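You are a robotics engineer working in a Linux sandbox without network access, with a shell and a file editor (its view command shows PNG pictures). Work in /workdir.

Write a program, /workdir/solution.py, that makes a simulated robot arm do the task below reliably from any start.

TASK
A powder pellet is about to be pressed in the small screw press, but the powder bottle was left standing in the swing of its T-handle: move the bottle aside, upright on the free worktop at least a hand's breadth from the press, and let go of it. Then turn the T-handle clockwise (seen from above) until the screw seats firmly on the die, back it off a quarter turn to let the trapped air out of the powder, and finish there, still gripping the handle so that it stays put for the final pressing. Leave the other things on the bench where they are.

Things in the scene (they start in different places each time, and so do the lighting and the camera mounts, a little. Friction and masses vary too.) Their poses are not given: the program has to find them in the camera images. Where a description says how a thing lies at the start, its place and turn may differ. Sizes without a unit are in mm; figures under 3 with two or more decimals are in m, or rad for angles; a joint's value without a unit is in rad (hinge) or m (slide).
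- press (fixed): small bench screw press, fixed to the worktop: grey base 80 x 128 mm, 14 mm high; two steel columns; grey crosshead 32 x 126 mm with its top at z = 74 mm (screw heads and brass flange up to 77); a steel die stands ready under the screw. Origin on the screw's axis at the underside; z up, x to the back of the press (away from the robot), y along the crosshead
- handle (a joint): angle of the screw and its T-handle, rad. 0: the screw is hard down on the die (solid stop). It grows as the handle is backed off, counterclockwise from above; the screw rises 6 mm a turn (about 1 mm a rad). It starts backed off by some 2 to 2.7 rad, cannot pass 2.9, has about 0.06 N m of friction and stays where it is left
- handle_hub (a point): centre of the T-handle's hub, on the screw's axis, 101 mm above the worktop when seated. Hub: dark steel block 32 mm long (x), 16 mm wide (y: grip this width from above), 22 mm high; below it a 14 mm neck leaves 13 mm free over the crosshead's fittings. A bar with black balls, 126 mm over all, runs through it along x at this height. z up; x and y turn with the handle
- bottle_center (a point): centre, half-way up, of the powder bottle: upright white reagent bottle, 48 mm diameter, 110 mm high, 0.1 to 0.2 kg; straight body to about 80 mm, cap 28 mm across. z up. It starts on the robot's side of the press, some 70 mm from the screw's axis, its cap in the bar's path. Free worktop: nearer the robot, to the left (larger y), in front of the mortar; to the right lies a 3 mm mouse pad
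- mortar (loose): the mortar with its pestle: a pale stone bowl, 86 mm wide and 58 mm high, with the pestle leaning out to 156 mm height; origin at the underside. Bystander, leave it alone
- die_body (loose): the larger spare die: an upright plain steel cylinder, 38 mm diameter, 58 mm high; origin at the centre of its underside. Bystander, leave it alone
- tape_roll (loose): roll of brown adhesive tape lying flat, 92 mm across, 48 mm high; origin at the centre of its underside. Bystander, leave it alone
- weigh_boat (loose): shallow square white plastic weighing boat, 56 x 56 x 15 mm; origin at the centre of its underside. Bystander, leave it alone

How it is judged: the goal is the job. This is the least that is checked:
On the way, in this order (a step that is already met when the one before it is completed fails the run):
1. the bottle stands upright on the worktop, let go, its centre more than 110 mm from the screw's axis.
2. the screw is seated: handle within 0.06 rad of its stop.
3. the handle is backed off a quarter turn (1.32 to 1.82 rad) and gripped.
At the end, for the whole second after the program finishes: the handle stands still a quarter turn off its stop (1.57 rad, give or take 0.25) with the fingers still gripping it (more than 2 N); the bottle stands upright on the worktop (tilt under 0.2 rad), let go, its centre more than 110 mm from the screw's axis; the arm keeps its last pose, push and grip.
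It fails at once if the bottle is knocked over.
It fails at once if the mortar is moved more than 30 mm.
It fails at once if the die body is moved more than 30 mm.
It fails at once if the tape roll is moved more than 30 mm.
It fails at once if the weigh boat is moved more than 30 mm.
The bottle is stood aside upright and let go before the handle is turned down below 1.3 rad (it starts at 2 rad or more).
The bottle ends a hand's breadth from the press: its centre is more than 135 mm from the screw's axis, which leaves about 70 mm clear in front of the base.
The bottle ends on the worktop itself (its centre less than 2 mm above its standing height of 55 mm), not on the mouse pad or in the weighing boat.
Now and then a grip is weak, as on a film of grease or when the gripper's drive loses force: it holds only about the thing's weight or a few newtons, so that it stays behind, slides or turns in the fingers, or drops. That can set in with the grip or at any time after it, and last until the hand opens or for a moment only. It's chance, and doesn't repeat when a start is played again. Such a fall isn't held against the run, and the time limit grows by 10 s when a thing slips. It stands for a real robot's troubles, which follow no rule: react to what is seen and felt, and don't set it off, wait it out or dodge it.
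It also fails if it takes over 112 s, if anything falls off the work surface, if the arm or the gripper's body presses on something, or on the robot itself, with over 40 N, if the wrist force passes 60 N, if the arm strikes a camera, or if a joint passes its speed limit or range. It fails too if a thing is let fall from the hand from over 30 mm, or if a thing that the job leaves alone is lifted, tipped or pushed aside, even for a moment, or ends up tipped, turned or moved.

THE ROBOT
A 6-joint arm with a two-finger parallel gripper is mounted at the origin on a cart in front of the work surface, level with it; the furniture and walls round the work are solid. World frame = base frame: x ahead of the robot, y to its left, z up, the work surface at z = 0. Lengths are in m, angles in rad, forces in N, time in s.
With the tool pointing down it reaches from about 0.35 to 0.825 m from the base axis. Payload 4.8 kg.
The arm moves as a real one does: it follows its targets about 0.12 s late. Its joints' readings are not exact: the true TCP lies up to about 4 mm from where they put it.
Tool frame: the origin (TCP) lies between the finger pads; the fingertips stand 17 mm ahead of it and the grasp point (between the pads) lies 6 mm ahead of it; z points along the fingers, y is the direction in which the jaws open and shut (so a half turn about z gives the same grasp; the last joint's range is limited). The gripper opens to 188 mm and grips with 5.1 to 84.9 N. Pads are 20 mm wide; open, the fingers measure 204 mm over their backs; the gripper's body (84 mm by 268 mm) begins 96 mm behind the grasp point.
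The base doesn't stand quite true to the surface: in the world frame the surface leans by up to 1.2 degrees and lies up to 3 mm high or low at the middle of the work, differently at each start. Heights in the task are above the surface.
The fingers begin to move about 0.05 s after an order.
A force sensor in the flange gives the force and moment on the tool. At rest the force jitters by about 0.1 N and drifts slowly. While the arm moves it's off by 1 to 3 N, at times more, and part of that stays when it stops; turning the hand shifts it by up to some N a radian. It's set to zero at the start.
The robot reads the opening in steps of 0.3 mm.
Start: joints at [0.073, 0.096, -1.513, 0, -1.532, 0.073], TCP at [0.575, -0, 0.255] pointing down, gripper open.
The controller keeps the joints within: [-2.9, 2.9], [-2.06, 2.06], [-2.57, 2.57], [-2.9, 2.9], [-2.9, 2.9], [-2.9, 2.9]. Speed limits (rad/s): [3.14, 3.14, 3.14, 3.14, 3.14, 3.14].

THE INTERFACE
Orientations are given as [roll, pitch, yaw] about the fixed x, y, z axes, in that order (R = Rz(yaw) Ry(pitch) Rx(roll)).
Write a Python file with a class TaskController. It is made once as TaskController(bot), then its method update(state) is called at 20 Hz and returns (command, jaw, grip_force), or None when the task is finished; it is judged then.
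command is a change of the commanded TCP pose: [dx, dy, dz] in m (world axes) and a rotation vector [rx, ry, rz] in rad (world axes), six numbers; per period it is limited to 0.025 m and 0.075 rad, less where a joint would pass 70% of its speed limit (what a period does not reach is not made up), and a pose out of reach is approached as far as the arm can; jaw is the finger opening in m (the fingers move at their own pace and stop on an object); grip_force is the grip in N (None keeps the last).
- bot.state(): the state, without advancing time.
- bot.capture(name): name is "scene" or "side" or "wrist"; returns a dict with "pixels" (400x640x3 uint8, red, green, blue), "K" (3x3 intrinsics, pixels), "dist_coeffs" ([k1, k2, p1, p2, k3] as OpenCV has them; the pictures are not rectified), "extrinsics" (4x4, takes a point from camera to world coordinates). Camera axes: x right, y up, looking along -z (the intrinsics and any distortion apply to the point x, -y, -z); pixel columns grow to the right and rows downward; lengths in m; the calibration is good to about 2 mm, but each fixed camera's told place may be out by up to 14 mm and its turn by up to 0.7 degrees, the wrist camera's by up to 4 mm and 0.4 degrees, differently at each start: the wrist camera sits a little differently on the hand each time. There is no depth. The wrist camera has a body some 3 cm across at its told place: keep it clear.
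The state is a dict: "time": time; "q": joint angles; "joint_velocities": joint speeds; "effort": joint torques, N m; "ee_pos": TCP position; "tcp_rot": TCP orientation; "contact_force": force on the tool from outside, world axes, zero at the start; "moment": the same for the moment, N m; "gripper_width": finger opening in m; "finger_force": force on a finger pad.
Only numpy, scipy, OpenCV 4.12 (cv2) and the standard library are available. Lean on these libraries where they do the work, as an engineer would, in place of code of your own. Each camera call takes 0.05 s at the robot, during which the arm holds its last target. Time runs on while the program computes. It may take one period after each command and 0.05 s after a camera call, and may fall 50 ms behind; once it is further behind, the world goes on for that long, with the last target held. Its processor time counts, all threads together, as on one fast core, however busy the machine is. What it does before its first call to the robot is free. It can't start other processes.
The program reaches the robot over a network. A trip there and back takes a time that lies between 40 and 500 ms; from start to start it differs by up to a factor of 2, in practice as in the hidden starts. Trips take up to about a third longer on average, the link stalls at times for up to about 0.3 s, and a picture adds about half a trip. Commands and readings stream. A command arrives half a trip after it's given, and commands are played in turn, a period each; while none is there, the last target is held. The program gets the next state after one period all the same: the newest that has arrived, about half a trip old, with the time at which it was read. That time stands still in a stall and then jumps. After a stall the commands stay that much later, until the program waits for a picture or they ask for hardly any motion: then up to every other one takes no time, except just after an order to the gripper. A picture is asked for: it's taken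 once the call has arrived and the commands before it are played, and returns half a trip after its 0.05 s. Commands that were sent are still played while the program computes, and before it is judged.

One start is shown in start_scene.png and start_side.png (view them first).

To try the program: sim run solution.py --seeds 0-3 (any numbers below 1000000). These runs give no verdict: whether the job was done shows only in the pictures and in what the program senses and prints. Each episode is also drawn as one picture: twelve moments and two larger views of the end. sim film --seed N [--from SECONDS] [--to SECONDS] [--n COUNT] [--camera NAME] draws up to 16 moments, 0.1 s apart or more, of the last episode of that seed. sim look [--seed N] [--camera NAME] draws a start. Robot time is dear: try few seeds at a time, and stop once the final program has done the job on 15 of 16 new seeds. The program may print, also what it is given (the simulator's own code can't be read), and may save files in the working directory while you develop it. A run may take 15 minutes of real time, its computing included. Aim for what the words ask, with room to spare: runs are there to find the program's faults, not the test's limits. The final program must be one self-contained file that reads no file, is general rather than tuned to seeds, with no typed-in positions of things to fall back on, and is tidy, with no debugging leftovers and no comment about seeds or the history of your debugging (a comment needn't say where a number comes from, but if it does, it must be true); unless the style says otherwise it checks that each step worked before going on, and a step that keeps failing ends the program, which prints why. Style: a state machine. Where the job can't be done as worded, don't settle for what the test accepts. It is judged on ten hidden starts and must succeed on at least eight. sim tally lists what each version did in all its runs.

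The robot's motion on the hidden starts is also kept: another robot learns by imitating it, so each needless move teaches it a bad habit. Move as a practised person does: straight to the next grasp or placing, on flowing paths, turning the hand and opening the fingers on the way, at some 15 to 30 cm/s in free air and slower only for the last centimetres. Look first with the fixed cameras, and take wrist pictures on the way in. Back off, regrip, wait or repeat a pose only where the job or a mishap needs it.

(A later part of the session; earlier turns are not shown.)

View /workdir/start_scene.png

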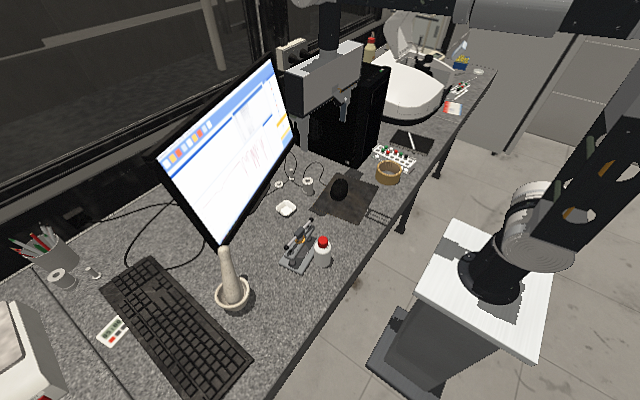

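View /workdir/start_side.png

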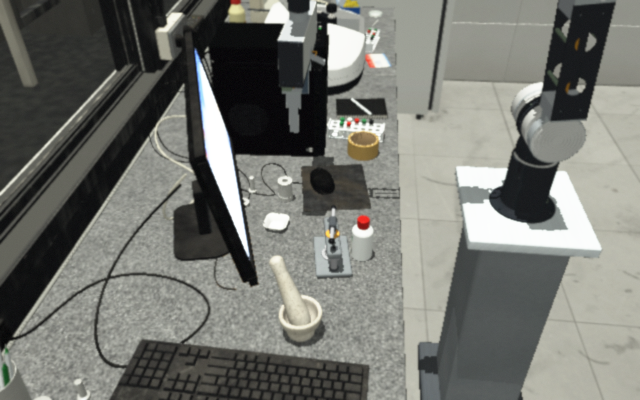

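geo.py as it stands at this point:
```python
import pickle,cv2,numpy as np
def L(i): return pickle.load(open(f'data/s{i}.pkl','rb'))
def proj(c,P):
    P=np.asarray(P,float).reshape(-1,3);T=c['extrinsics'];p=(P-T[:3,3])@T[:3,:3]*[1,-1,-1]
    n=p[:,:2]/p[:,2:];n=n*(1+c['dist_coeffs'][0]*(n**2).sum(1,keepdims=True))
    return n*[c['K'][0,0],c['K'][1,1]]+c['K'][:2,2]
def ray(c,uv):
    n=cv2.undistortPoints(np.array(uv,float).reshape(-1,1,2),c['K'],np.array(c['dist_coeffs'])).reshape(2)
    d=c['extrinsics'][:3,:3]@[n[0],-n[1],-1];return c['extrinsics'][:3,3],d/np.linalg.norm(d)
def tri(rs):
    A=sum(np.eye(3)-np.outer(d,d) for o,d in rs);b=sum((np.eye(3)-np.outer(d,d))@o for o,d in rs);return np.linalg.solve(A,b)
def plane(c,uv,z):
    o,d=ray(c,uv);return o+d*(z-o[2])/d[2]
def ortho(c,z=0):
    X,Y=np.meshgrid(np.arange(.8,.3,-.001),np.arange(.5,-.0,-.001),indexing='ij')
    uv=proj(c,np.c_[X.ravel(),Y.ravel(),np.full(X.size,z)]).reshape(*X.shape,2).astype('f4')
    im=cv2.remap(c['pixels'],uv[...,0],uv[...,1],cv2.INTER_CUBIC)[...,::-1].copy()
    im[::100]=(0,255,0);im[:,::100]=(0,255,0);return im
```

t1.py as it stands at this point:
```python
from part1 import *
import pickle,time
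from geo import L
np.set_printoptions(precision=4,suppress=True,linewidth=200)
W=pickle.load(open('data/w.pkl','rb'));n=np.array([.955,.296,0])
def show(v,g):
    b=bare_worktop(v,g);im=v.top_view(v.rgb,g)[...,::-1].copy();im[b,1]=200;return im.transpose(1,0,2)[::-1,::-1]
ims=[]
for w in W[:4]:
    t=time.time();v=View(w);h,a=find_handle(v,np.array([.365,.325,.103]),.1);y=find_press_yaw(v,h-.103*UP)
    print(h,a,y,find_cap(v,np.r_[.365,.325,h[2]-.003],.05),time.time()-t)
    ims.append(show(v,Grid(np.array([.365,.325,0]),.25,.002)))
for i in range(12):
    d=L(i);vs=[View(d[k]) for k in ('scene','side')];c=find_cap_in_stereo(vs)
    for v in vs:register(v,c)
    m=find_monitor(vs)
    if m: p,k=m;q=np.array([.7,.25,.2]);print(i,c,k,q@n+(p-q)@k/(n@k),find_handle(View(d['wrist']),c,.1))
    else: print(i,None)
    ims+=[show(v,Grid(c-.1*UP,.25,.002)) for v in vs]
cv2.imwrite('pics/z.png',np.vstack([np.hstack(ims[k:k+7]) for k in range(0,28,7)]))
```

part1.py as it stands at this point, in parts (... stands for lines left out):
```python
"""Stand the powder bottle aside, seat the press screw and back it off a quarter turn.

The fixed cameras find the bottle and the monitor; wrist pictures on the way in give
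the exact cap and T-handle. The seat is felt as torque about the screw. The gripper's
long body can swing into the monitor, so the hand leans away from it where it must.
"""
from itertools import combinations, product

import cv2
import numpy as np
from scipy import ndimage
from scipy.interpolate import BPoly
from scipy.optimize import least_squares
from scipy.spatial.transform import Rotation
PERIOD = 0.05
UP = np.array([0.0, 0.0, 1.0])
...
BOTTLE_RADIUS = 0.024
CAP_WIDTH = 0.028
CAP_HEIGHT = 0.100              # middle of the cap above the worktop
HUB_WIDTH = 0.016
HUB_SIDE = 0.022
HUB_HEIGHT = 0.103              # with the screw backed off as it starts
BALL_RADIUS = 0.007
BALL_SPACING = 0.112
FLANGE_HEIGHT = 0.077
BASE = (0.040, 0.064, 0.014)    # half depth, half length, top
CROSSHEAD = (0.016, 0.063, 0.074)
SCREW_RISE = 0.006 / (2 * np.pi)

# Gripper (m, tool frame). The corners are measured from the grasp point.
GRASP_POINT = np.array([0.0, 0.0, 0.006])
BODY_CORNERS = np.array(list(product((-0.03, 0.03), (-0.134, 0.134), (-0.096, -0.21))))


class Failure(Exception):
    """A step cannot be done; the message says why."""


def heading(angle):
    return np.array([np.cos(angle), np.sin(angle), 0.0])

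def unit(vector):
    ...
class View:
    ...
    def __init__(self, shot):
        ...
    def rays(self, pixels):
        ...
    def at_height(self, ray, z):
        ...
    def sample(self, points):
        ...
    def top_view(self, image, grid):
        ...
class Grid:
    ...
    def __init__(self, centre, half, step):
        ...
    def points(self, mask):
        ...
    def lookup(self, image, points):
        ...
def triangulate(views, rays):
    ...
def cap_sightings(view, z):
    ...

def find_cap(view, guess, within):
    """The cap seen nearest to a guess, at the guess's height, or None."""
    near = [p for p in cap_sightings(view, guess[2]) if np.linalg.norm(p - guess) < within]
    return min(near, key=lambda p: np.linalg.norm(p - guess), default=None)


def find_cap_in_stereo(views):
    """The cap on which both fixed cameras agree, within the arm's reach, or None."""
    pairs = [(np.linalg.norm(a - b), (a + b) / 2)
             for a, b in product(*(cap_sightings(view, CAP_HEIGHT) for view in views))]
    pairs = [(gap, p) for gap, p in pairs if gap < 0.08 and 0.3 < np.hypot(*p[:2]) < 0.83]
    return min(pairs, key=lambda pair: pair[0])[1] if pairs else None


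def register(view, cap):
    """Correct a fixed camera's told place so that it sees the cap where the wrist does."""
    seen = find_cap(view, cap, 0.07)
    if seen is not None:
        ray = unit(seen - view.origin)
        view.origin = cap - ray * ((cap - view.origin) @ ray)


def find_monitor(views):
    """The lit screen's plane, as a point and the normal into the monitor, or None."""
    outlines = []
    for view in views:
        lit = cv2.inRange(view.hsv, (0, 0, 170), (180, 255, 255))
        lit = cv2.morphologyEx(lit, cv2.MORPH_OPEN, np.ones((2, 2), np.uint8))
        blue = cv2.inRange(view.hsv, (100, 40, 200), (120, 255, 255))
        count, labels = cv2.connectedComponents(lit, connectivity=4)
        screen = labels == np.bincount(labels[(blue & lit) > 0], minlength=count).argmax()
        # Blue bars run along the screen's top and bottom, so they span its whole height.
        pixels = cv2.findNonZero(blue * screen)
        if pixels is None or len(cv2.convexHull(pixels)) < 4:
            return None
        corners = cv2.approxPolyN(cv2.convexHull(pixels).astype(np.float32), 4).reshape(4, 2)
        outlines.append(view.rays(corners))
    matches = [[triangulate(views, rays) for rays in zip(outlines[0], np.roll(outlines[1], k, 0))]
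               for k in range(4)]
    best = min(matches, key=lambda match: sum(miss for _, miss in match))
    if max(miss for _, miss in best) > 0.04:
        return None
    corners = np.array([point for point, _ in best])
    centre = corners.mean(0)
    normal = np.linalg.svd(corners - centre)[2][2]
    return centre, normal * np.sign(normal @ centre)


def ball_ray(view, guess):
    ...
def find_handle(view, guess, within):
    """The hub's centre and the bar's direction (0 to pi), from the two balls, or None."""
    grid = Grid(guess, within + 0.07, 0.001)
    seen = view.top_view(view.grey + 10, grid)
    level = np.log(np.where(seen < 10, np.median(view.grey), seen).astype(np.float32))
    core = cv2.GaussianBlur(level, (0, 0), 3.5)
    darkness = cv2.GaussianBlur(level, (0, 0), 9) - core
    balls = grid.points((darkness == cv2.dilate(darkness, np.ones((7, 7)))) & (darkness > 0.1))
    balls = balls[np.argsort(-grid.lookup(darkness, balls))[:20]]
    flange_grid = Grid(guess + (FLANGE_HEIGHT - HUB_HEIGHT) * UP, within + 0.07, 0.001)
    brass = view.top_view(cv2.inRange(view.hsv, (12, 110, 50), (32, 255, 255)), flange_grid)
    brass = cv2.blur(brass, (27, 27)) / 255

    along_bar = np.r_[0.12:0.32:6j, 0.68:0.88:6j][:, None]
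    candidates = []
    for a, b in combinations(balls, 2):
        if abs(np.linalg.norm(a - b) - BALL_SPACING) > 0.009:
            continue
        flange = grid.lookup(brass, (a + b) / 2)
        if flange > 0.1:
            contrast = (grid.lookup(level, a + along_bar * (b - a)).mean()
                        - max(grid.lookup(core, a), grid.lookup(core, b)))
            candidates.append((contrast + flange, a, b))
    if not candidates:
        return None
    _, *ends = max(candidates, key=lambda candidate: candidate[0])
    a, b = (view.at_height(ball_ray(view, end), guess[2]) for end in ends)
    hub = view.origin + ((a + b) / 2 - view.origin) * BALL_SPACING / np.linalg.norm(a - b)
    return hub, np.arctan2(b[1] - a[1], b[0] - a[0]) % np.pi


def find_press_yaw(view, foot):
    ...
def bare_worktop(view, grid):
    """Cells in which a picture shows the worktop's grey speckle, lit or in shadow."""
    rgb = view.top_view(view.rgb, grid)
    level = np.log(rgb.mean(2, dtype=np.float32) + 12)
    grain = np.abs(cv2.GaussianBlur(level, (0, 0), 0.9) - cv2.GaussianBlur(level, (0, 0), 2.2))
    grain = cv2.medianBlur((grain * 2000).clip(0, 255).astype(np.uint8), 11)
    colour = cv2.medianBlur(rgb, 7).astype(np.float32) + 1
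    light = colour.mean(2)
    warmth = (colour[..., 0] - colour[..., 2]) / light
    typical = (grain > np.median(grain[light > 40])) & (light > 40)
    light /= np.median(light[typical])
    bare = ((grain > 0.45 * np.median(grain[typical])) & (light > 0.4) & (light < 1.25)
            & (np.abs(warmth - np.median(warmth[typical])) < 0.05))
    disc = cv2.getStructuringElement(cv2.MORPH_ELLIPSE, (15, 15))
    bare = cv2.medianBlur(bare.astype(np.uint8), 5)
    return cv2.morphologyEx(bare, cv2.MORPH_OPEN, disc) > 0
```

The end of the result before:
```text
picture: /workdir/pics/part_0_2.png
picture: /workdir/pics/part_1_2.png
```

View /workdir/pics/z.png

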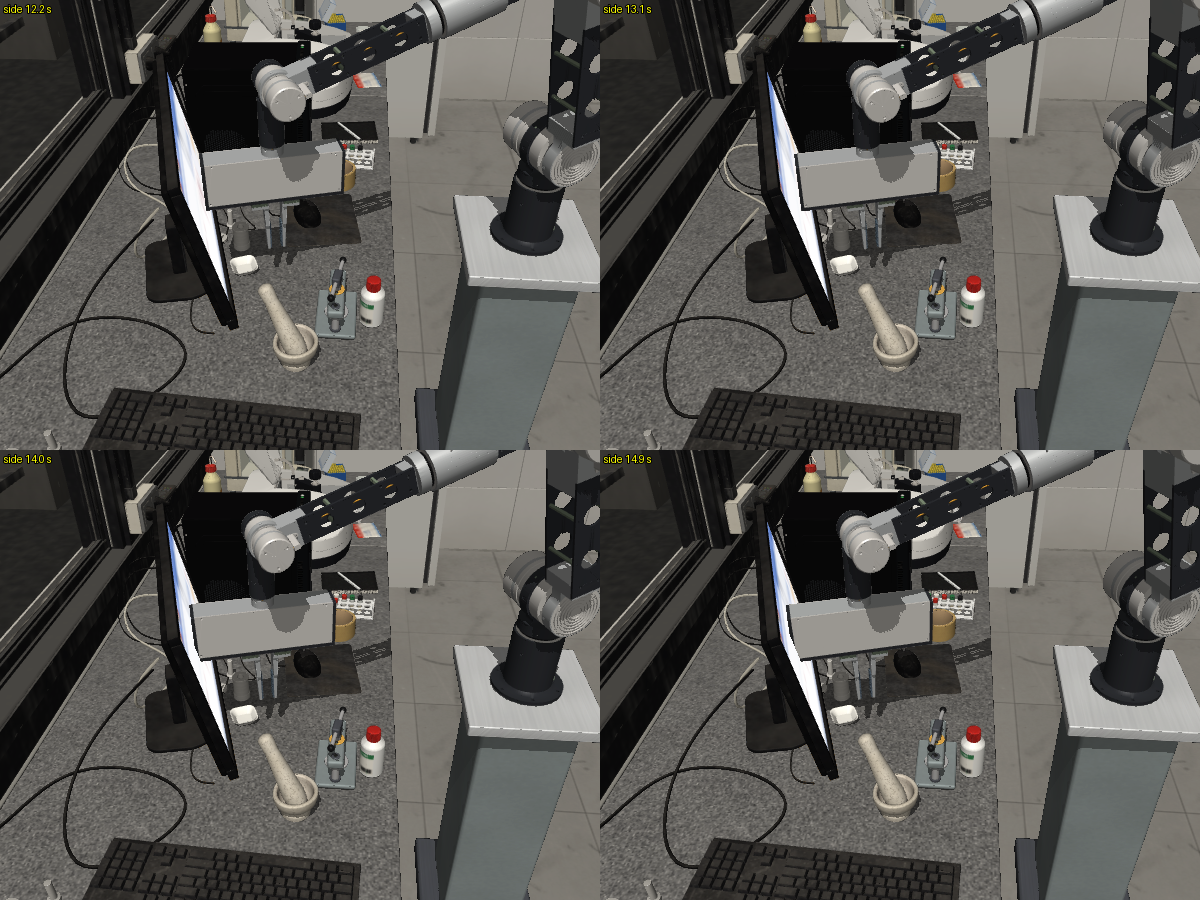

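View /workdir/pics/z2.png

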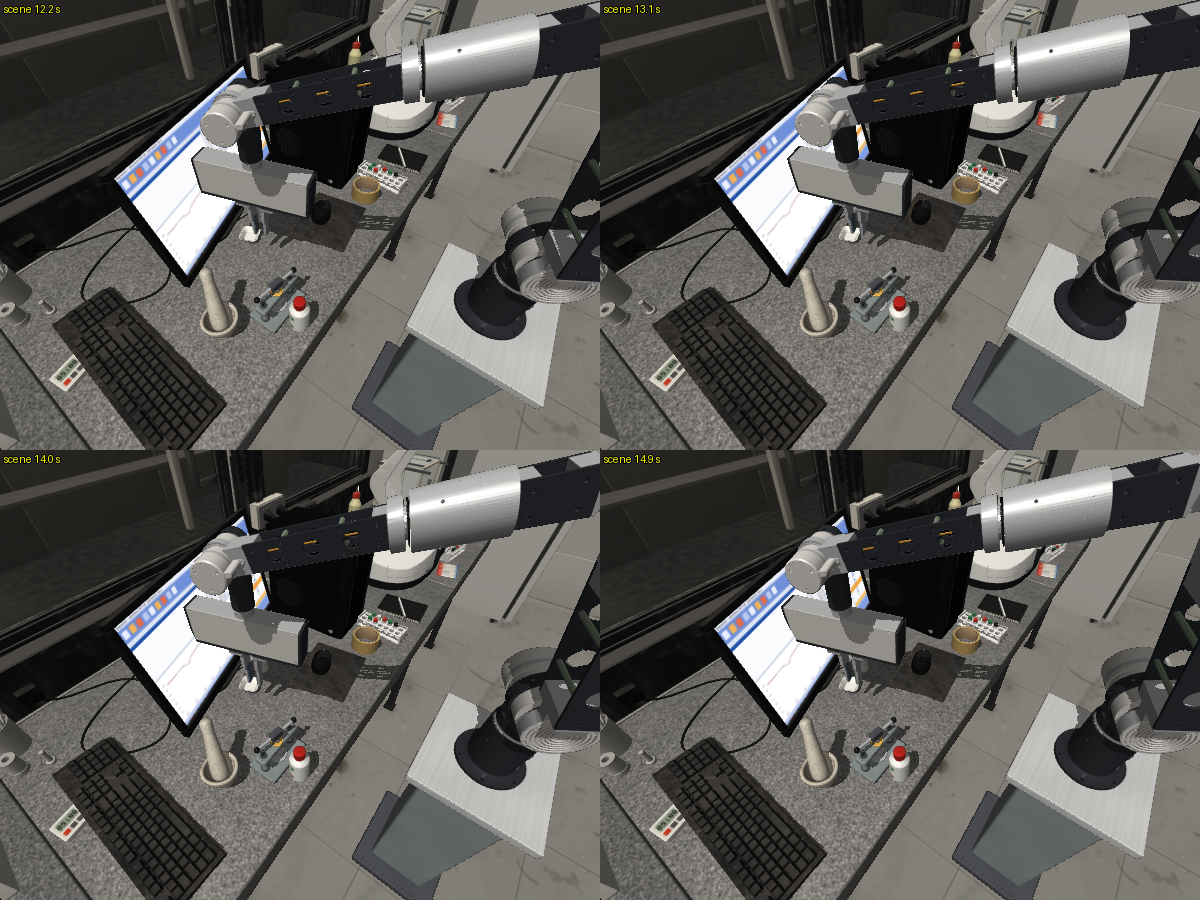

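```bash
cd /workdir; python3 - <<'E'
s=open('part1.py').read()
def sub(a,b,new):
    global s
    i=s.index(a);j=s.index(b,i) if b else len(s);s=s[:i]+new+s[j:]
sub('# Gripper (m','class Failure','''# Gripper (m, tool frame). The housing's corners are measured from the grasp point.
GRASP_POINT = np.array([0.0, 0.0, 0.006])
PAD_WIDTH = 0.020
HOUSING = np.array(list(product((-0.027, 0.027), (-0.134, 0.134), (-0.112, -0.22))))

# Motion (m, rad, s).
TOP_SPEED = 0.30
TOP_TURN_RATE = 1.35
ACCELERATION = 0.9
TURN_ACCELERATION = 3.5
SEATING_RATE = 0.3
TOUCH_SPEED = 0.012
LOOK_DISTANCE = 0.08
LIFT = 0.024                    # more than the fingers overlap the cap: a slip drops clear
ASIDE = 0.165
MAX_LEAN = 0.3

# Gripping (m, N, N m).
JAW_LOOKING = 0.08
BOTTLE_GRIP = 15.0
HANDLE_GRIP = 25.0
TOUCH_FORCE = 3.5
BUMP_FORCE = 12.0
SEAT_TORQUE = 0.3
MAX_VISITS = 5


''')
sub('def find_cap_in_stereo','def register','''def brass(view):
    return cv2.inRange(view.hsv, (12, 100, 50), (32, 255, 255))


def flange_direction(view, cap):
    """Level direction from a cap to the press's brass flange behind it; zero if unseen."""
    grid = Grid(cap + (FLANGE_HEIGHT - CAP_HEIGHT) * UP, 0.1, 0.002)
    offsets = (grid.points(view.top_view(brass(view), grid) > 127) - cap)[:, :2]
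    offsets = offsets[(np.abs(np.linalg.norm(offsets, axis=1) - 0.07) < 0.025)
                      & (offsets[:, 0] > 0.02)]
    return unit(offsets.mean(0)) if len(offsets) > 5 else np.zeros(2)


def find_bottle_at_press(views):
    """The cap that both fixed cameras see by the press, and the bearing to it, or None."""
    found = []
    for caps in product(*(cap_sightings(view, CAP_HEIGHT) for view in views)):
        gap, cap = np.linalg.norm(caps[0] - caps[1]), np.mean(caps, axis=0)
        if gap < 0.08 and 0.3 < np.hypot(*cap[:2]) < 0.83:
            x, y = sum(flange_direction(view, seen) for view, seen in zip(views, caps))
            if x > 0:
                found.append((np.hypot(x, y) - 10 * gap, cap, np.arctan2(y, x)))
    return max(found, key=lambda candidate: candidate[0])[1:] if found else None


''')
sub('        lit = cv2.inRange(view.hsv, (0, 0, 170)','        corners = cv2.approxPolyN','''        red, _, blue = cv2.split(view.rgb.astype(np.int16))
        lit = ((blue > 200) & (blue > red - 8)) | (blue > red + 50)
        lit = cv2.morphologyEx(lit.astype(np.uint8), cv2.MORPH_OPEN, np.ones((3, 3)))
        count, labels = cv2.connectedComponents(lit, connectivity=4)
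        bluest = np.bincount(labels[(blue > red + 50) & (lit > 0)], minlength=count).argmax()
        if bluest == 0:
            return None
        pixels = cv2.findNonZero((labels == bluest).astype(np.uint8))
''')
s=s.replace('''    brass = view.top_view(cv2.inRange(view.hsv, (12, 110, 50), (32, 255, 255)), flange_grid)
    brass = cv2.blur(brass, (27, 27)) / 255
''','''    brass_share = cv2.blur(view.top_view(brass(view), flange_grid), (27, 27)) / 255
''').replace('grid.lookup(brass,','grid.lookup(brass_share,').replace('flange > 0.1:','flange > 0.06:')
s=s.replace('grain > 0.45 *','grain > 0.36 *').replace('(light > 0.4) & (light < 1.25)','(light > 0.35) & (light < 1.35)').replace('< 0.05))\n    disc','< 0.07))\n    disc')
s+='''

# ---------------------------------------------------------------- planning

def choose_spot(view, cap, hub, press_yaw):
    """Where to take the cap: over bare worktop, near, with room round it and on the way."""
    grid = Grid(cap - CAP_HEIGHT * UP, 0.24, 0.002)
    bare = bare_worktop(view, grid)
    flaws, _ = ndimage.label(~bare)
    bare |= np.bincount(flaws.ravel())[flaws] < 100
    room = ndimage.distance_transform_edt(np.pad(bare, 1))[1:-1, 1:-1] * grid.step
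    spots = grid.points(room > BOTTLE_RADIUS + 0.008) + CAP_HEIGHT * UP
    outward = (cap - spots) @ heading(press_yaw)
    allowed = (np.linalg.norm(spots - hub, axis=1) > ASIDE) & (outward > -0.01)
    spots, outward = spots[allowed], outward[allowed]
    if len(spots) == 0:
        return None
    way = cap + np.linspace(0.65, 1, 5)[:, None, None] * (spots - cap)
    cost = (np.linalg.norm(spots - cap, axis=1)
            - 4 * grid.lookup(room, spots).clip(max=0.06)
            - 6 * grid.lookup(room, way).min(0).clip(max=0.04)
            - outward.clip(max=0.02)
            + 0.04 * (spots[:, 1] < cap[1]))
    return spots[cost.argmin()]


def hand_rotation(yaw, lean=(0.0, 0.0, 0.0)):
    """Pointing down but for a lean (rotation vector), with the pads along the heading."""
    z = Rotation.from_rotvec(lean).apply(-UP)
    y = unit(np.cross(z, heading(yaw)))
    return Rotation.from_matrix(np.c_[np.cross(y, z), y, z])


class Swing:
    """The hand's orientation on the hub at each yaw, leaning to stay off the monitor."""

    def __init__(self, hub, monitor):
        point, normal = monitor
        self.axis = unit(np.cross(normal, UP))
        self.yaws = np.linspace(0, np.pi, 36, endpoint=False)
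        leans = np.linspace(MAX_LEAN, 0, 3)
        needed = []
        for yaw in self.yaws:
            reach = [(hand_rotation(yaw, lean * self.axis).apply(HOUSING) @ normal).max()
                     for lean in leans]
            needed.append(np.interp((point - hub) @ normal, reach, leans))
        self.leans = ndimage.uniform_filter1d(
            ndimage.maximum_filter1d(needed, 5, mode="wrap"), 5, mode="wrap")

    def rotation(self, yaw):
        return hand_rotation(yaw, np.interp(yaw, self.yaws, self.leans, period=np.pi) * self.axis)


def nearest_half_turn(angle, near):
    return near + (angle - near + np.pi / 2) % np.pi - np.pi / 2


# ---------------------------------------------------------------- control

class TaskController:
    """A state machine. Each state is a generator that sets the hand's target, yields once
    a period and returns the next state."""

    def __init__(self, bot):
        self.bot = bot
        self.sensed = bot.state()
        self.target, self.rotation = self.grasp_point(), self.sensed_rotation()
        self.sent = self.tcp_target()
        self.jaw, self.grip = self.sensed["gripper_width"], BOTTLE_GRIP
        self.yaw = 0.0
        self.fixed_views = {}
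        self.cap = self.spot = self.hub = self.bar = self.press_yaw = self.swing = None
        self.first_sighting = self.start_angle = self.seat_angle = None
        self.idle_force = self.idle_moment = np.zeros(3)
        self.machine = self.run()

    def update(self, state):
        self.sensed = state
        try:
            next(self.machine)
        except StopIteration:
            return None
        except Failure as failure:
            print(f"Stopped: {failure}")
            return None
        (position, rotation), self.sent = self.sent, self.tcp_target()
        command = np.r_[self.sent[0] - position, (self.sent[1] * rotation.inv()).as_rotvec()]
        return command, self.jaw, self.grip

    def run(self):
        state, visits = self.survey, Counter()
        while state is not None:
            visits[state] += 1
            if visits[state] > MAX_VISITS:
                raise Failure(f"the step {state.__name__} keeps failing")
            state = yield from state()

    # ---- senses

    def tcp_target(self):
        return self.target - self.rotation.apply(GRASP_POINT), self.rotation

    def sensed_rotation(self):
        return Rotation.from_euler("xyz", self.sensed["tcp_rot"])

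    def grasp_point(self):
        return self.sensed["ee_pos"] + self.sensed_rotation().apply(GRASP_POINT)

    def sensed_yaw(self):
        across = self.sensed_rotation().apply([0, 1, 0])
        return nearest_half_turn(np.arctan2(across[0], -across[1]), self.yaw)

    def tare(self):
        self.idle_force = np.array(self.sensed["contact_force"])
        self.idle_moment = np.array(self.sensed["moment"])

    def force(self):
        return self.sensed["contact_force"] - self.idle_force

    def torque(self):
        """The handle's counterclockwise torque on the hand."""
        return (self.sensed["moment"] - self.idle_moment)[2]

    def bumped(self):
        return np.linalg.norm(self.force()) > BUMP_FORCE

    def squeezing(self):
        return self.sensed["finger_force"] > 0.4 * self.grip

    def cap_in_hand(self):
        return abs(self.sensed["gripper_width"] - CAP_WIDTH) < 0.005

    def hub_twist(self):
        """How far the hub is turned between the pads, from how far it holds them apart."""
        roll = abs(self.sensed_rotation().apply([0, 1, 0])[2])
        square = HUB_WIDTH * np.sqrt(1 - roll ** 2) + HUB_SIDE * roll
        return (self.sensed["gripper_width"] - square) / PAD_WIDTH

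    def hub_in_hand(self):
        return abs(self.hub_twist()) < 0.15

    def look(self, camera):
        view = View(self.bot.capture(camera))
        if camera in self.fixed_views:
            view.origin = self.fixed_views[camera].origin
        self.sensed = self.bot.state()
        return view

    def standing_at(self, cap):
        """Whether a fixed camera sees the cap there, at an upright bottle's height."""
        return any(find_cap(self.look(camera), cap, 0.025) is not None
                   for camera in self.fixed_views)

    # ---- motions

    def wait_for(self, condition, timeout=2.5):
        for _ in range(round(timeout / PERIOD)):
            if condition():
                return True
            yield
        return False

    def glide(self, points, rotation=None, until=lambda: False, speed=TOP_SPEED):
        """Ease along the Bezier curve to the last point; True if cut short by `until`."""
        path = BPoly(np.array([self.target, *points])[:, None], [0, 1])(np.linspace(0, 1, 80))
        way = np.r_[0, np.cumsum(np.linalg.norm(np.diff(path, axis=0), axis=1))]
        start = self.rotation
        turn = np.zeros(3) if rotation is None else (rotation * start.inv()).as_rotvec()
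        duration = max(1.5 * way[-1] / speed, np.sqrt(6 * way[-1] / ACCELERATION),
                       1.5 * np.linalg.norm(turn) / TOP_TURN_RATE)
        for t in np.linspace(0, 1, int(duration / PERIOD) + 2)[1:]:
            share = t * t * (3 - 2 * t)
            self.target = np.array([np.interp(share * way[-1], way, axis) for axis in path.T])
            self.rotation = Rotation.from_rotvec(share * turn) * start
            yield
            if until():
                return True
        return False

    def close_on(self, in_hand, force):
        self.jaw, self.grip = 0.0, force
        return (yield from self.wait_for(lambda: in_hand() and self.squeezing(), 1.8))

    def let_go(self, opening):
        self.jaw = opening
        opened = yield from self.wait_for(lambda: self.sensed["gripper_width"] > opening - 0.012)
        if not opened:
            raise Failure("the fingers do not open")

    def turn(self, goal, slow_from=None, until=lambda: False):
        """Turn the gripped hub, following the thread and yielding to side loads.

        Returns "reached", "felt" (when `until` came true) or "slipped".
        """
        sense, rate, weak = np.sign(goal - self.yaw), 0.0, 0
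        while (left := sense * (goal - self.yaw)) > 1e-6:
            limit = min(TOP_TURN_RATE, np.sqrt(2 * TURN_ACCELERATION * left))
            if slow_from is not None:
                brake = max(0.0, sense * (slow_from - self.yaw))
                limit = min(limit, np.sqrt(SEATING_RATE ** 2 + TURN_ACCELERATION * brake))
            ahead = self.swing.rotation(self.yaw + sense * 0.06) * self.rotation.inv()
            limit = min(limit, TOP_TURN_RATE * 0.06 / ahead.magnitude())
            rate = min(rate + TURN_ACCELERATION * PERIOD, limit)
            step = sense * min(rate * PERIOD, left)
            load = self.force()
            self.yaw += step
            self.rotation = self.swing.rotation(self.yaw)
            self.target = (self.target + SCREW_RISE * step * UP
                           + GIVE * PERIOD * (load - load.clip(-2, 2)))
            yield
            if until():
                return "felt"
            if self.hub_in_hand() and self.squeezing():
                weak, self.bar = 0, self.sensed_yaw()
            elif (weak := weak + 1) > 3:
                return "slipped"
        return "reached"

    # ---- states

    def survey(self):
        self.fixed_views = {camera: self.look(camera) for camera in ("side", "scene")}
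        self.target, self.rotation = self.grasp_point(), self.sensed_rotation()
        self.sent = self.tcp_target()
        found = find_bottle_at_press(list(self.fixed_views.values()))
        if found is None:
            print("The fixed cameras show no bottle by the press.")
            yield
            return self.survey
        # Turned a little to the left, the fingers hide less of the free worktop.
        self.cap, self.yaw = found[0], found[1] + 0.4
        return self.approach_bottle

    def approach_bottle(self):
        self.jaw = JAW_LOOKING
        above = self.cap + LOOK_DISTANCE * UP
        rise = max(0.0, above[2] - self.target[2])
        yield from self.glide([self.target + rise * UP, above], hand_rotation(self.yaw))
        view = self.look("wrist")
        if self.spot is None:
            return self.grasp_bottle if self.plan(view) else self.approach_bottle
        cap = find_cap(view, self.cap, 0.15)
        if cap is None or not self.standing_at(cap):
            print("The bottle is not seen standing.")
            return self.approach_bottle
        self.cap = cap
        if np.linalg.norm(cap - self.spot) < 0.012:
            return self.approach_handle
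        return self.grasp_bottle

    def plan(self, view):
        """Measure the scene from above the bottle; False if something is not seen."""
        handle = find_handle(view, self.cap + (HUB_HEIGHT - CAP_HEIGHT) * UP, 0.1)
        if handle is None:
            print("The T-handle is not seen.")
            return False
        self.hub, self.bar = handle
        cap = find_cap(view, np.r_[self.cap[:2], self.hub[2] + CAP_HEIGHT - HUB_HEIGHT], 0.06)
        if cap is None:
            print("The cap is not seen.")
            return False
        self.cap, self.start_angle = cap, self.bar
        self.first_sighting = self.hub, self.rotation
        for fixed in self.fixed_views.values():
            register(fixed, cap)
        monitor = find_monitor(list(self.fixed_views.values()))
        if monitor is None:
            raise Failure("the monitor is not seen, so the hand's swing cannot be kept off it")
        self.swing = Swing(self.hub, monitor)
        self.press_yaw = find_press_yaw(view, self.hub - HUB_HEIGHT * UP)
        self.spot = choose_spot(view, cap, self.hub, self.press_yaw)
        if self.spot is None:
            print("No free worktop is seen.")
        return self.spot is not None

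    def grasp_bottle(self):
        self.jaw = CAP_WIDTH + 0.024
        self.tare()
        grasp = self.cap + CAP_GRASP * UP
        if (yield from self.glide([grasp + 0.05 * UP, grasp], until=self.bumped)):
            print("The fingers met something on the way to the cap.")
            return self.approach_bottle
        if (yield from self.close_on(self.cap_in_hand, BOTTLE_GRIP)):
            return self.carry_bottle
        print("No firm grip on the cap.")
        around_cap = self.cap_in_hand()
        yield from self.let_go(CAP_WIDTH + 0.024)
        return self.grasp_bottle if around_cap else self.approach_bottle

    def carry_bottle(self):
        def lost():
            return not self.cap_in_hand()

        def landed():
            return lost() or self.force()[2] > TOUCH_FORCE

        start, end = self.target + LIFT * UP, self.spot + (CAP_GRASP + LIFT) * UP
        low = self.spot + (CAP_GRASP + 0.004) * UP
        yield from self.glide([start] * 4 + [end] * 3 + [low], until=lost, speed=0.22)
        self.tare()
        while not landed() and self.target[2] > low[2] - 0.018:
            self.target = self.target - TOUCH_SPEED * PERIOD * UP
            yield
        if lost():
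            print("The bottle slipped out of the fingers.")
            self.cap = np.r_[self.grasp_point()[:2], self.cap[2]]
            return self.approach_bottle
        if not landed():
            raise Failure("the bottle does not meet the worktop")
        self.target = np.r_[self.target[:2], self.grasp_point()[2]]
        self.cap = self.spot
        yield from self.let_go(CAP_WIDTH + 0.02)
        return self.approach_handle

    def approach_handle(self):
        self.jaw, self.yaw = JAW_LOOKING, self.bar
        rotation = self.swing.rotation(self.yaw)
        above = self.hub - LOOK_DISTANCE * rotation.apply(UP)
        clear = np.r_[self.target[:2], above[2]]
        yield from self.glide([clear, clear, above], rotation)
        view = self.look("wrist")
        if find_cap(view, self.cap, 0.015) is None and not self.standing_at(self.cap):
            print("The bottle is not where it was put.")
            return self.approach_bottle
        handle = find_handle(view, self.hub, 0.03)
        if handle is None:
            print("The T-handle is not seen.")
            return self.approach_handle
        # The camera's mounting error turns with the hand, so two sightings reveal it.
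        (first_hub, first_rotation), (hub, bar) = self.first_sighting, handle
        change = (rotation.as_matrix() - first_rotation.as_matrix())[:2, :2]
        error = np.linalg.lstsq(np.r_[change, 0.2 * np.eye(2)],
                                np.r_[(first_hub - hub)[:2], 0, 0], rcond=None)[0]
        self.hub = hub + rotation.apply([*error, 0])
        self.yaw = self.bar = nearest_half_turn(bar, self.bar)
        self.jaw = HUB_WIDTH + 0.022
        self.tare()
        if (yield from self.glide([self.hub], self.swing.rotation(self.yaw), self.bumped)):
            print("The hand met something on the way to the hub.")
            return self.approach_handle
        return self.grip_handle

    def grip_handle(self):
        if (yield from self.close_on(self.hub_in_hand, HANDLE_GRIP)):
            return self.seat_screw if self.seat_angle is None else self.back_off
        if self.hub_in_hand():
            return self.regrip_handle
        print("The fingers missed the hub.")
        yield from self.let_go(HUB_WIDTH + 0.03)
        return self.approach_handle

    def regrip_handle(self):
        print("The grip on the hub is weak; taking hold again.")
        yield from self.let_go(HUB_WIDTH + 0.03)
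        self.yaw = self.bar
        yield from self.glide([self.target], self.swing.rotation(self.yaw))
        return self.grip_handle

    def seat_screw(self):
        outcome = yield from self.turn(self.start_angle - 3.1, self.start_angle - 1.95,
                                       lambda: self.torque() > SEAT_TORQUE)
        if outcome == "slipped":
            return self.regrip_handle
        if outcome == "reached":
            raise Failure("the screw does not seat within its travel")
        stop = self.sensed_yaw() + max(0.0, self.hub_twist())
        if self.start_angle - stop < 1.75:
            print("The handle is stiff before its seat.")
            return self.seat_screw
        self.seat_angle = self.bar = stop
        return self.back_off

    def back_off(self):
        goal = self.seat_angle + np.pi / 2
        if (yield from self.turn(goal)) == "slipped":
            return self.regrip_handle
        if not (yield from self.wait_for(lambda: abs(self.sensed_yaw() - goal) < 0.02)):
            print("The hand has not come round.")
            return self.back_off
        if not (self.hub_in_hand() and self.squeezing()):
            return self.regrip_handle
        print(f"Done: bottle {1000 * np.hypot(*(self.cap - self.hub)[:2]):.0f} mm from the screw,"
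              f" seated after {self.start_angle - self.seat_angle:.2f} rad,"
              f" backed off {self.sensed_yaw() - self.seat_angle:.2f} rad.")
        return None
'''
s=s.replace('from itertools','from collections import Counter\nfrom itertools').replace('JAW_LOOKING = 0.08\n','JAW_LOOKING = 0.08\nCAP_GRASP = 0.005               # grasp point above the middle of the cap\nGIVE = 0.0002                   # m/s of yielding per newton while turning\n')
s=s.replace('''            elif (weak := weak + 1) > 3:
''','''            elif self.seat_angle is not None and self.sensed_yaw() < self.seat_angle:
                weak = 0  # Against the seat the hub pries the pads apart; that is no slip.
            elif (weak := weak + 1) > 3:
''')
open('solution.py','w').write(s)
E
cat > dbg_tail.py <<'E'

import pickle as _p
_B=TaskController
class _Bot:
    def __init__(s,b): s.b=b;s.shots=[]
    def state(s): return s.b.state()
    def capture(s,n):
        c=s.b.capture(n);s.shots.append((n,c));return c
class TaskController(_B):
    def __init__(s,bot):
        s.log=[];super().__init__(_Bot(bot))
    def update(s,st):
        r=super().update(st)
        g=s.machine.gi_yieldfrom
        s.log.append(dict(st,name=g.__name__ if g else 'end',tgt=s.target.copy(),gp=s.grasp_point(),yaw=s.yaw,syaw=s.sensed_yaw(),f=s.force(),tq=s.torque(),tw=s.hub_twist(),m=st['moment']-s.idle_moment))
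        if r is None:
            _p.dump(dict(log=s.log,shots=s.bot.shots,hub=s.hub,spot=s.spot,py=s.press_yaw,start=s.start_angle,seat=s.seat_angle,leans=s.swing and s.swing.leans),open('data/rSEED.pkl','wb'))
            if s.seat_angle is not None: print('hub',s.hub.round(4),'end-hub',(s.target-s.hub).round(4),'spot',s.spot.round(3),'py %.2f seat-py %.3f lean %.2f'%(s.press_yaw,s.seat_angle-s.press_yaw,s.swing.leans.max()))
        return r
E
cat > run.sh <<'E'
for i in "$@"; do (cat solution.py; sed "s/SEED/$i/" dbg_tail.py) > dbg$i.py; sim run dbg$i.py --seeds $i | grep -v '^1 run\|printed:'; rm dbg$i.py; done
E
cat > lg.py <<'E'
import pickle,sys,numpy as np
np.set_printoptions(suppress=True,linewidth=200)
d=pickle.load(open(f'data/r{sys.argv[1]}.pkl','rb'));k=int(sys.argv[2])
f=lambda a,p:' '.join(f'{x:.{p}f}' for x in a)
for l in d['log'][::k]:
    if len(sys.argv)>3 and l['name'] not in sys.argv[3]:continue
    print(f"{l['time']:.2f} {l['name'][:10]} z{l['gp'][2]*1e3:.1f} e[{f((l['tgt']-l['gp'])*1e3,1)}] y{l['yaw']:.2f} {l['syaw']:.2f} F[{f(l['f'],1)}] M[{f(l['m'],2)}] tq{l['tq']:.2f} w{l['gripper_width']*1e3:.1f} ff{l['finger_force']:.0f} tw{l['tw']:.2f}")
E
cat > t1.py <<'E'
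from solution import *
from geo import L
np.set_printoptions(precision=3,suppress=True,linewidth=200);n=np.array([.955,.296,0])
for i in range(12):
    d=L(i);vs=[View(d[k]) for k in ('side','scene')];c,b=find_bottle_at_press(vs)
    for v in vs:register(v,c)
    p,k=find_monitor(vs);q=np.array([.7,.25,.2]);print(i,c,round(b,2),k,q@n+(p-q)@k/(n@k))
E
python3 t1.py && bash run.sh 6 && python3 lg.py 6 3
```

```text
0 [0.504 0.289 0.1  ] -0.57 [ 0.925  0.314 -0.213] 0.7286582301804756
1 [0.457 0.314 0.1  ] 0.15 [ 0.925  0.301 -0.232] 0.7353686315936901
2 [0.365 0.326 0.1  ] -0.03 [ 0.929  0.317 -0.191] 0.7360457002287751
3 [0.455 0.299 0.1  ] 0.01 [ 0.934  0.3   -0.194] 0.7270915362364653
4 [0.426 0.355 0.1  ] -0.11 [ 0.923  0.318 -0.219] 0.7336296559960943
5 [0.527 0.18  0.1  ] -0.3 [ 0.928  0.317 -0.195] 0.7344381674221053
6 [0.451 0.249 0.1  ] -0.18 [ 0.928  0.305 -0.214] 0.7406780114314114
7 [0.467 0.326 0.1  ] -0.54 [ 0.928  0.319 -0.194] 0.7295697987386215
8 [0.476 0.256 0.1  ] 0.39 [ 0.926  0.306 -0.222] 0.7327107873035343
9 [0.503 0.205 0.1  ] 0.42 [ 0.921  0.319 -0.223] 0.7366792904876637
10 [0.423 0.294 0.1  ] 0.12 [ 0.924  0.313 -0.221] 0.7415450119542842
11 [0.534 0.193 0.1  ] -0.75 [ 0.927  0.318 -0.2  ] 0.7350903221599983
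seed 6: ran (17.24 s)
  peaks (forces smoothed over 0.04 s; joint_speed as a share of its limit): {'wrist_N': 25.02, 'joint_speed': 0.55}
    Done: bottle 164 mm from the screw, seated after 1.77 rad, backed off 1.55 rad.
    hub [0.5054 0.2309 0.1094] end-hub [-0.0008  0.003   0.0051] spot [0.408 0.363 0.106] py -0.20 seat-py -0.083 lean 0.00
seed 6 drawn, picture: /workdir/pics/film_14_6.png
0.00 approach_b z249.2 e[-0.4 0.9 -0.2] y0.22 0.00 F[0.1 0.0 0.1] M[0.00 -0.00 0.00] tq0.00 w188.1 ff0 tw8.60
1.26 approach_b z249.2 e[-6.3 12.8 -3.6] y0.22 0.00 F[0.4 -0.0 0.2] M[-0.00 0.00 0.00] tq0.00 w188.1 ff0 tw8.60
1.43 approach_b z249.2 e[-17.9 36.3 -10.2] y0.22 0.00 F[-0.0 0.1 0.3] M[-0.01 0.00 -0.00] tq-0.00 w188.1 ff0 tw8.60
1.57 approach_b z249.2 e[-33.6 68.0 -19.0] y0.22 0.00 F[0.3 0.2 0.6] M[-0.01 0.01 -0.00] tq-0.00 w188.1 ff0 tw8.60
1.73 approach_b z250.7 e[-52.1 104.1 -30.7] y0.22 -0.00 F[-0.1 0.0 0.2] M[0.02 -0.03 -0.03] tq-0.03 w165.6 ff0 tw7.48
1.87 approach_b z248.1 e[-67.0 134.0 -38.9] y0.22 0.01 F[-0.2 -0.9 0.4] M[-0.05 -0.02 0.01] tq0.01 w132.3 ff0 tw5.81
2.02 approach_b z240.8 e[-73.6 147.0 -41.8] y0.22 0.03 F[0.3 0.3 -0.2] M[-0.03 0.00 -0.01] tq-0.01 w96.0 ff0 tw4.00
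2.17 approach_b z231.7 e[-73.1 145.5 -41.6] y0.22 0.06 F[-0.4 -0.9 -0.8] M[-0.04 0.03 -0.02] tq-0.02 w80.6 ff0 tw3.23
2.33 approach_b z221.7 e[-66.5 132.7 -38.2] y0.22 0.09 F[-0.6 -0.7 -0.4] M[-0.02 0.05 -0.02] tq-0.02 w79.9 ff0 tw3.20
2.48 approach_b z210.6 e[-52.6 104.5 -30.4] y0.22 0.13 F[-0.8 -1.0 1.5] M[-0.03 0.03 -0.01] tq-0.01 w79.9 ff0 tw3.20
3.31 grasp_bott z181.8 e[-3.2 0.6 -5.1] y0.22 0.22 F[0.7 -0.3 0.0] M[-0.01 -0.02 0.01] tq0.01 w79.9 ff0 tw3.19
3.47 grasp_bott z180.8 e[-8.2 -1.4 -19.9] y0.22 0.22 F[0.4 -0.2 -0.1] M[0.01 -0.00 -0.01] tq-0.01 w79.9 ff0 tw3.19
3.62 grasp_bott z180.4 e[-11.3 -2.5 -41.4] y0.22 0.22 F[0.3 -0.3 0.1] M[-0.01 -0.01 -0.01] tq-0.01 w79.9 ff0 tw3.19
3.73 grasp_bott z180.3 e[-12.3 -2.9 -60.7] y0.22 0.22 F[0.3 -0.1 0.4] M[0.00 0.00 -0.02] tq-0.02 w79.9 ff0 tw3.19
3.92 grasp_bott z172.7 e[-10.1 -1.4 -61.4] y0.22 0.22 F[0.7 0.9 -0.2] M[0.04 -0.04 -0.02] tq-0.02 w54.9 ff0 tw1.94
4.06 grasp_bott z158.9 e[-6.3 1.1 -47.6] y0.22 0.22 F[-0.5 0.1 1.4] M[-0.00 0.01 -0.02] tq-0.02 w52.3 ff0 tw1.81
4.22 grasp_bott z139.0 e[-3.3 2.6 -27.7] y0.22 0.22 F[-0.2 0.6 0.1] M[0.02 0.02 -0.03] tq-0.03 w52.0 ff0 tw1.80
4.35 grasp_bott z125.0 e[-2.5 2.3 -13.7] y0.22 0.22 F[0.0 1.2 0.4] M[0.00 -0.01 -0.02] tq-0.02 w52.0 ff0 tw1.80
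4.48 grasp_bott z114.7 e[-1.8 2.3 -3.4] y0.22 0.22 F[-0.1 -0.2 -1.2] M[0.01 -0.01 -0.01] tq-0.01 w51.0 ff0 tw1.75
4.66 carry_bott z112.6 e[-2.1 1.8 -0.3] y0.22 0.22 F[-1.3 -0.0 1.9] M[0.03 0.09 -0.03] tq-0.03 w26.3 ff15 tw0.51
4.82 carry_bott z112.5 e[-2.2 1.8 12.3] y0.22 0.22 F[-0.6 0.7 4.0] M[0.12 0.05 -0.04] tq-0.04 w26.3 ff15 tw0.51
4.97 carry_bott z112.5 e[-6.9 18.5 22.3] y0.22 0.22 F[-0.8 0.9 5.3] M[0.12 0.07 -0.04] tq-0.04 w26.3 ff15 tw0.51
5.12 carry_bott z112.4 e[-14.7 47.3 22.7] y0.22 0.22 F[-1.3 0.9 5.9] M[0.14 0.09 -0.04] tq-0.04 w26.3 ff15 tw0.51
5.26 carry_bott z112.4 e[-23.0 77.7 22.4] y0.22 0.22 F[-0.6 0.9 5.4] M[0.16 0.06 -0.04] tq-0.04 w26.3 ff15 tw0.51
5.41 carry_bott z116.3 e[-28.0 106.4 17.2] y0.22 0.22 F[0.9 0.2 -4.3] M[-0.00 -0.06 -0.02] tq-0.02 w26.3 ff15 tw0.51
5.57 carry_bott z132.1 e[-30.0 108.1 -8.9] y0.22 0.21 F[-1.2 -0.1 0.5] M[0.33 0.24 -0.01] tq-0.01 w26.3 ff15 tw0.51
5.69 carry_bott z135.9 e[-23.4 82.4 -20.6] y0.22 0.22 F[-0.7 0.1 -0.2] M[-0.11 -0.05 -0.02] tq-0.02 w26.3 ff15 tw0.51
5.88 carry_bott z135.8 e[-11.9 44.2 -22.3] y0.22 0.23 F[0.5 2.5 0.0] M[0.13 0.08 0.02] tq0.02 w26.3 ff15 tw0.51
6.03 carry_bott z134.2 e[-4.1 17.8 -22.5] y0.22 0.23 F[0.2 1.2 0.3] M[0.11 0.08 0.01] tq0.01 w26.3 ff15 tw0.51
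6.15 carry_bott z127.1 e[-2.2 3.8 -17.2] y0.22 0.23 F[0.2 2.5 -0.6] M[0.13 0.05 0.02] tq0.02 w26.3 ff15 tw0.51
6.33 carry_bott z119.2 e[-4.0 -0.4 -11.1] y0.22 0.22 F[0.9 1.7 -0.7] M[0.02 -0.00 0.00] tq0.00 w26.3 ff15 tw0.52
6.47 carry_bott z115.6 e[-1.5 2.1 -9.3] y0.22 0.22 F[0.9 0.7 -0.6] M[-0.01 -0.00 0.01] tq0.01 w26.3 ff15 tw0.51
6.62 carry_bott z113.4 e[-1.4 2.0 -8.9] y0.22 0.22 F[1.2 1.2 2.9] M[-0.05 -0.01 0.00] tq0.00 w26.3 ff15 tw0.51
6.78 carry_bott z113.2 e[-2.3 1.1 0.2] y0.22 0.22 F[-0.3 1.2 12.0] M[-0.26 0.25 0.00] tq0.00 w26.3 ff16 tw0.51
6.92 carry_bott z113.0 e[-2.7 0.6 0.3] y0.22 0.22 F[-2.3 0.9 18.0] M[-0.23 0.56 -0.01] tq-0.01 w26.3 ff16 tw0.51
7.07 carry_bott z112.8 e[-3.2 -0.1 0.6] y0.22 0.22 F[-3.9 1.5 23.8] M[-0.04 0.97 0.00] tq0.00 w26.3 ff18 tw0.51
7.22 carry_bott z111.9 e[-3.8 0.3 1.4] y0.22 0.23 F[0.8 1.0 16.2] M[-0.35 0.02 -0.02] tq-0.02 w31.5 ff8 tw0.77
7.38 approach_h z111.9 e[-4.0 3.6 4.4] y1.49 0.22 F[0.5 0.5 14.1] M[0.23 0.12 -0.01] tq-0.01 w47.2 ff6 tw1.55
7.52 approach_h z111.9 e[-3.8 3.3 18.8] y1.49 0.22 F[0.9 0.9 12.8] M[0.28 0.12 0.01] tq0.01 w47.8 ff6 tw1.59
7.67 approach_h z111.9 e[-2.7 1.8 42.3] y1.49 0.22 F[0.9 0.9 12.8] M[0.27 0.12 0.01] tq0.01 w48.1 ff6 tw1.60
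7.83 approach_h z111.9 e[6.7 -11.0 66.4] y1.49 0.22 F[1.0 0.8 12.9] M[0.27 0.12 0.01] tq0.01 w48.1 ff6 tw1.60
7.93 approach_h z111.8 e[26.0 -36.6 74.8] y1.49 0.23 F[1.2 0.9 6.8] M[0.11 -0.01 0.00] tq0.00 w64.8 ff3 tw2.44
8.12 approach_h z122.1 e[48.6 -61.5 66.6] y1.49 0.31 F[-1.0 0.6 -0.2] M[0.01 0.05 -0.02] tq-0.02 w79.6 ff0 tw3.17
8.27 approach_h z144.1 e[66.8 -87.4 45.1] y1.49 0.44 F[0.3 1.4 -0.0] M[0.03 0.01 -0.04] tq-0.04 w79.9 ff0 tw3.19
8.43 approach_h z168.8 e[74.0 -99.2 20.5] y1.49 0.62 F[-1.9 4.2 2.6] M[0.16 0.14 -0.05] tq-0.05 w79.9 ff0 tw3.19
8.57 approach_h z178.8 e[67.7 -90.9 10.5] y1.49 0.80 F[-1.7 3.0 1.9] M[0.07 0.09 -0.07] tq-0.07 w79.9 ff0 tw3.19
8.71 approach_h z181.9 e[53.2 -70.7 7.4] y1.49 0.98 F[-2.0 0.8 3.5] M[0.00 0.08 -0.09] tq-0.09 w79.9 ff0 tw3.19
9.55 approach_h z188.5 e[-1.4 3.2 -7.5] y1.49 1.49 F[0.1 0.5 0.5] M[-0.01 -0.02 0.01] tq0.01 w79.9 ff0 tw3.19
9.73 approach_h z189.2 e[-1.5 2.9 -28.0] y1.49 1.49 F[-0.2 0.5 -0.1] M[0.00 -0.01 0.01] tq0.01 w79.9 ff0 tw3.19
9.88 approach_h z189.4 e[-1.5 3.1 -51.8] y1.49 1.49 F[0.4 0.1 0.1] M[-0.00 0.00 0.01] tq0.01 w79.9 ff0 tw3.19
10.03 approach_h z189.2 e[-1.4 3.3 -71.4] y1.49 1.49 F[0.6 0.9 0.1] M[0.02 0.00 0.02] tq0.02 w68.7 ff0 tw2.63
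10.18 approach_h z182.2 e[-3.0 2.0 -72.8] y1.49 1.49 F[0.8 0.3 2.0] M[-0.01 -0.05 0.02] tq0.02 w40.8 ff0 tw1.23
10.32 grip_handl z162.8 e[-1.9 1.6 -53.4] y1.49 1.49 F[-0.4 0.2 0.1] M[-0.01 0.00 0.00] tq0.00 w38.2 ff0 tw1.10
10.46 grip_handl z142.5 e[-0.7 1.0 -33.0] y1.49 1.49 F[-0.2 1.3 -0.3] M[0.03 0.05 0.03] tq0.03 w37.9 ff0 tw1.09
10.63 grip_handl z120.9 e[-1.0 1.1 -11.5] y1.49 1.49 F[-0.0 -0.8 0.2] M[-0.06 -0.03 -0.00] tq-0.00 w37.9 ff0 tw1.09
10.78 grip_handl z111.0 e[-0.9 1.1 -1.6] y1.49 1.49 F[-0.0 0.3 -0.2] M[0.00 0.01 -0.01] tq-0.01 w34.0 ff0 tw0.90
10.91 seat_screw z110.1 e[-0.7 0.9 -0.7] y1.46 1.49 F[-5.9 -0.5 4.0] M[-0.13 0.97 0.00] tq0.00 w16.0 ff25 tw-0.00
11.08 seat_screw z110.1 e[-0.9 1.0 -0.7] y1.36 1.49 F[-4.1 1.3 4.8] M[0.25 1.23 0.02] tq0.02 w16.0 ff25 tw-0.00
11.23 seat_screw z110.1 e[-1.0 1.1 -0.8] y1.18 1.49 F[-4.5 2.3 4.8] M[0.44 1.32 0.02] tq0.02 w16.0 ff25 tw-0.00
11.38 seat_screw z110.1 e[-1.0 1.1 -0.9] y0.97 1.49 F[-4.6 2.3 5.1] M[0.48 1.34 0.03] tq0.03 w16.0 ff25 tw-0.00
11.53 seat_screw z110.1 e[-1.1 1.1 -1.0] y0.77 1.46 F[-3.9 2.7 5.7] M[0.51 1.27 0.12] tq0.12 w16.0 ff25 tw-0.00
11.69 seat_screw z110.0 e[-1.0 1.1 -0.9] y0.57 1.36 F[-3.2 3.2 6.6] M[0.58 1.32 0.12] tq0.12 w16.0 ff25 tw0.00
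11.82 seat_screw z109.8 e[-0.9 1.2 -0.8] y0.37 1.21 F[-3.7 4.4 6.9] M[0.71 1.38 0.15] tq0.15 w16.0 ff25 tw0.00
11.98 seat_screw z109.6 e[-0.7 1.2 -0.7] y0.16 1.00 F[-4.9 5.5 7.6] M[0.86 1.54 0.18] tq0.18 w16.0 ff25 tw0.00
12.13 seat_screw z109.4 e[-0.6 1.2 -0.5] y-0.04 0.80 F[-3.6 7.3 6.1] M[1.14 1.56 0.19] tq0.19 w16.0 ff25 tw-0.00
12.22 seat_screw z109.3 e[-0.6 1.3 -0.5] y-0.21 0.68 F[-3.6 8.3 5.3] M[1.26 1.55 0.22] tq0.22 w16.0 ff25 tw-0.00
12.44 seat_screw z109.0 e[-0.4 1.2 -0.1] y-0.35 0.38 F[-3.3 9.0 7.3] M[1.47 1.64 0.24] tq0.24 w16.0 ff25 tw-0.00
12.57 seat_screw z108.8 e[-0.4 1.3 0.1] y-0.44 0.22 F[-3.0 8.5 6.8] M[1.38 1.57 0.23] tq0.23 w16.0 ff25 tw-0.00
12.72 seat_screw z108.7 e[-0.4 1.3 0.3] y-0.49 0.12 F[-2.5 9.3 6.7] M[1.32 1.51 0.28] tq0.28 w16.0 ff25 tw-0.00
12.88 seat_screw z108.5 e[-0.3 1.3 0.7] y-0.53 -0.06 F[-2.6 9.3 9.9] M[1.23 1.49 0.27] tq0.27 w16.0 ff25 tw-0.00
13.01 seat_screw z108.3 e[-0.4 1.3 1.1] y-0.58 -0.21 F[-1.3 8.0 10.9] M[1.20 1.37 0.30] tq0.30 w16.0 ff25 tw-0.00
13.19 back_off z108.1 e[-0.4 1.3 1.6] y-0.53 -0.37 F[-0.3 8.4 11.3] M[1.14 1.39 0.32] tq0.32 w16.0 ff25 tw-0.00
13.34 back_off z108.0 e[-0.4 1.4 2.1] y-0.39 -0.45 F[1.3 7.2 10.5] M[1.09 1.27 0.32] tq0.32 w16.0 ff25 tw-0.00
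13.47 back_off z108.0 e[-0.4 1.5 2.6] y-0.20 -0.50 F[-0.1 7.6 10.3] M[1.11 1.24 0.32] tq0.32 w16.0 ff25 tw-0.00
13.63 back_off z108.0 e[-0.5 1.6 3.1] y0.00 -0.54 F[1.9 7.5 9.7] M[1.07 1.14 0.33] tq0.33 w16.0 ff25 tw0.00
13.77 back_off z108.0 e[-0.5 1.8 3.5] y0.21 -0.57 F[2.1 7.6 8.5] M[1.03 1.03 0.33] tq0.33 w16.0 ff25 tw0.00
13.90 back_off z108.0 e[-0.4 1.9 3.8] y0.41 -0.53 F[1.9 6.7 8.7] M[0.95 0.99 0.16] tq0.16 w16.0 ff25 tw0.00
14.09 back_off z108.1 e[-0.4 2.2 4.1] y0.61 -0.36 F[0.2 7.0 10.0] M[0.94 1.15 0.10] tq0.10 w16.0 ff25 tw0.00
14.24 back_off z108.3 e[-0.3 2.5 4.4] y0.81 -0.17 F[-0.7 5.3 13.0] M[0.89 1.33 0.09] tq0.09 w16.0 ff25 tw0.00
14.38 back_off z108.5 e[-0.3 2.7 4.8] y1.02 0.01 F[-2.3 4.2 15.3] M[0.88 1.50 0.06] tq0.06 w16.0 ff25 tw0.00
14.53 back_off z108.6 e[-0.4 3.0 5.3] y1.19 0.23 F[-3.4 3.1 17.0] M[0.83 1.66 0.00] tq0.00 w16.0 ff25 tw0.00
14.68 back_off z108.8 e[-0.5 3.2 5.6] y1.28 0.43 F[-2.4 2.0 15.9] M[0.61 1.55 -0.01] tq-0.01 w16.0 ff25 tw0.00
14.82 back_off z109.0 e[-0.6 3.3 5.6] y1.29 0.61 F[-3.7 1.3 13.1] M[0.37 1.45 -0.05] tq-0.05 w16.0 ff25 tw0.00
14.99 back_off z109.2 e[-0.7 3.5 5.3] y1.29 0.85 F[-2.2 -0.2 12.7] M[0.14 1.25 -0.05] tq-0.05 w16.0 ff25 tw0.00
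15.13 back_off z109.4 e[-0.9 3.6 5.2] y1.29 1.04 F[-1.0 0.7 11.2] M[0.05 1.09 -0.06] tq-0.06 w16.0 ff25 tw0.00
15.28 back_off z109.5 e[-1.0 3.8 5.0] y1.29 1.19 F[-1.3 -0.3 9.7] M[0.16 0.84 -0.09] tq-0.09 w16.0 ff25 tw0.00
15.41 back_off z109.6 e[-1.1 3.8 4.9] y1.29 1.26 F[0.6 0.7 8.0] M[0.22 0.68 -0.04] tq-0.04 w16.0 ff25 tw0.00
```

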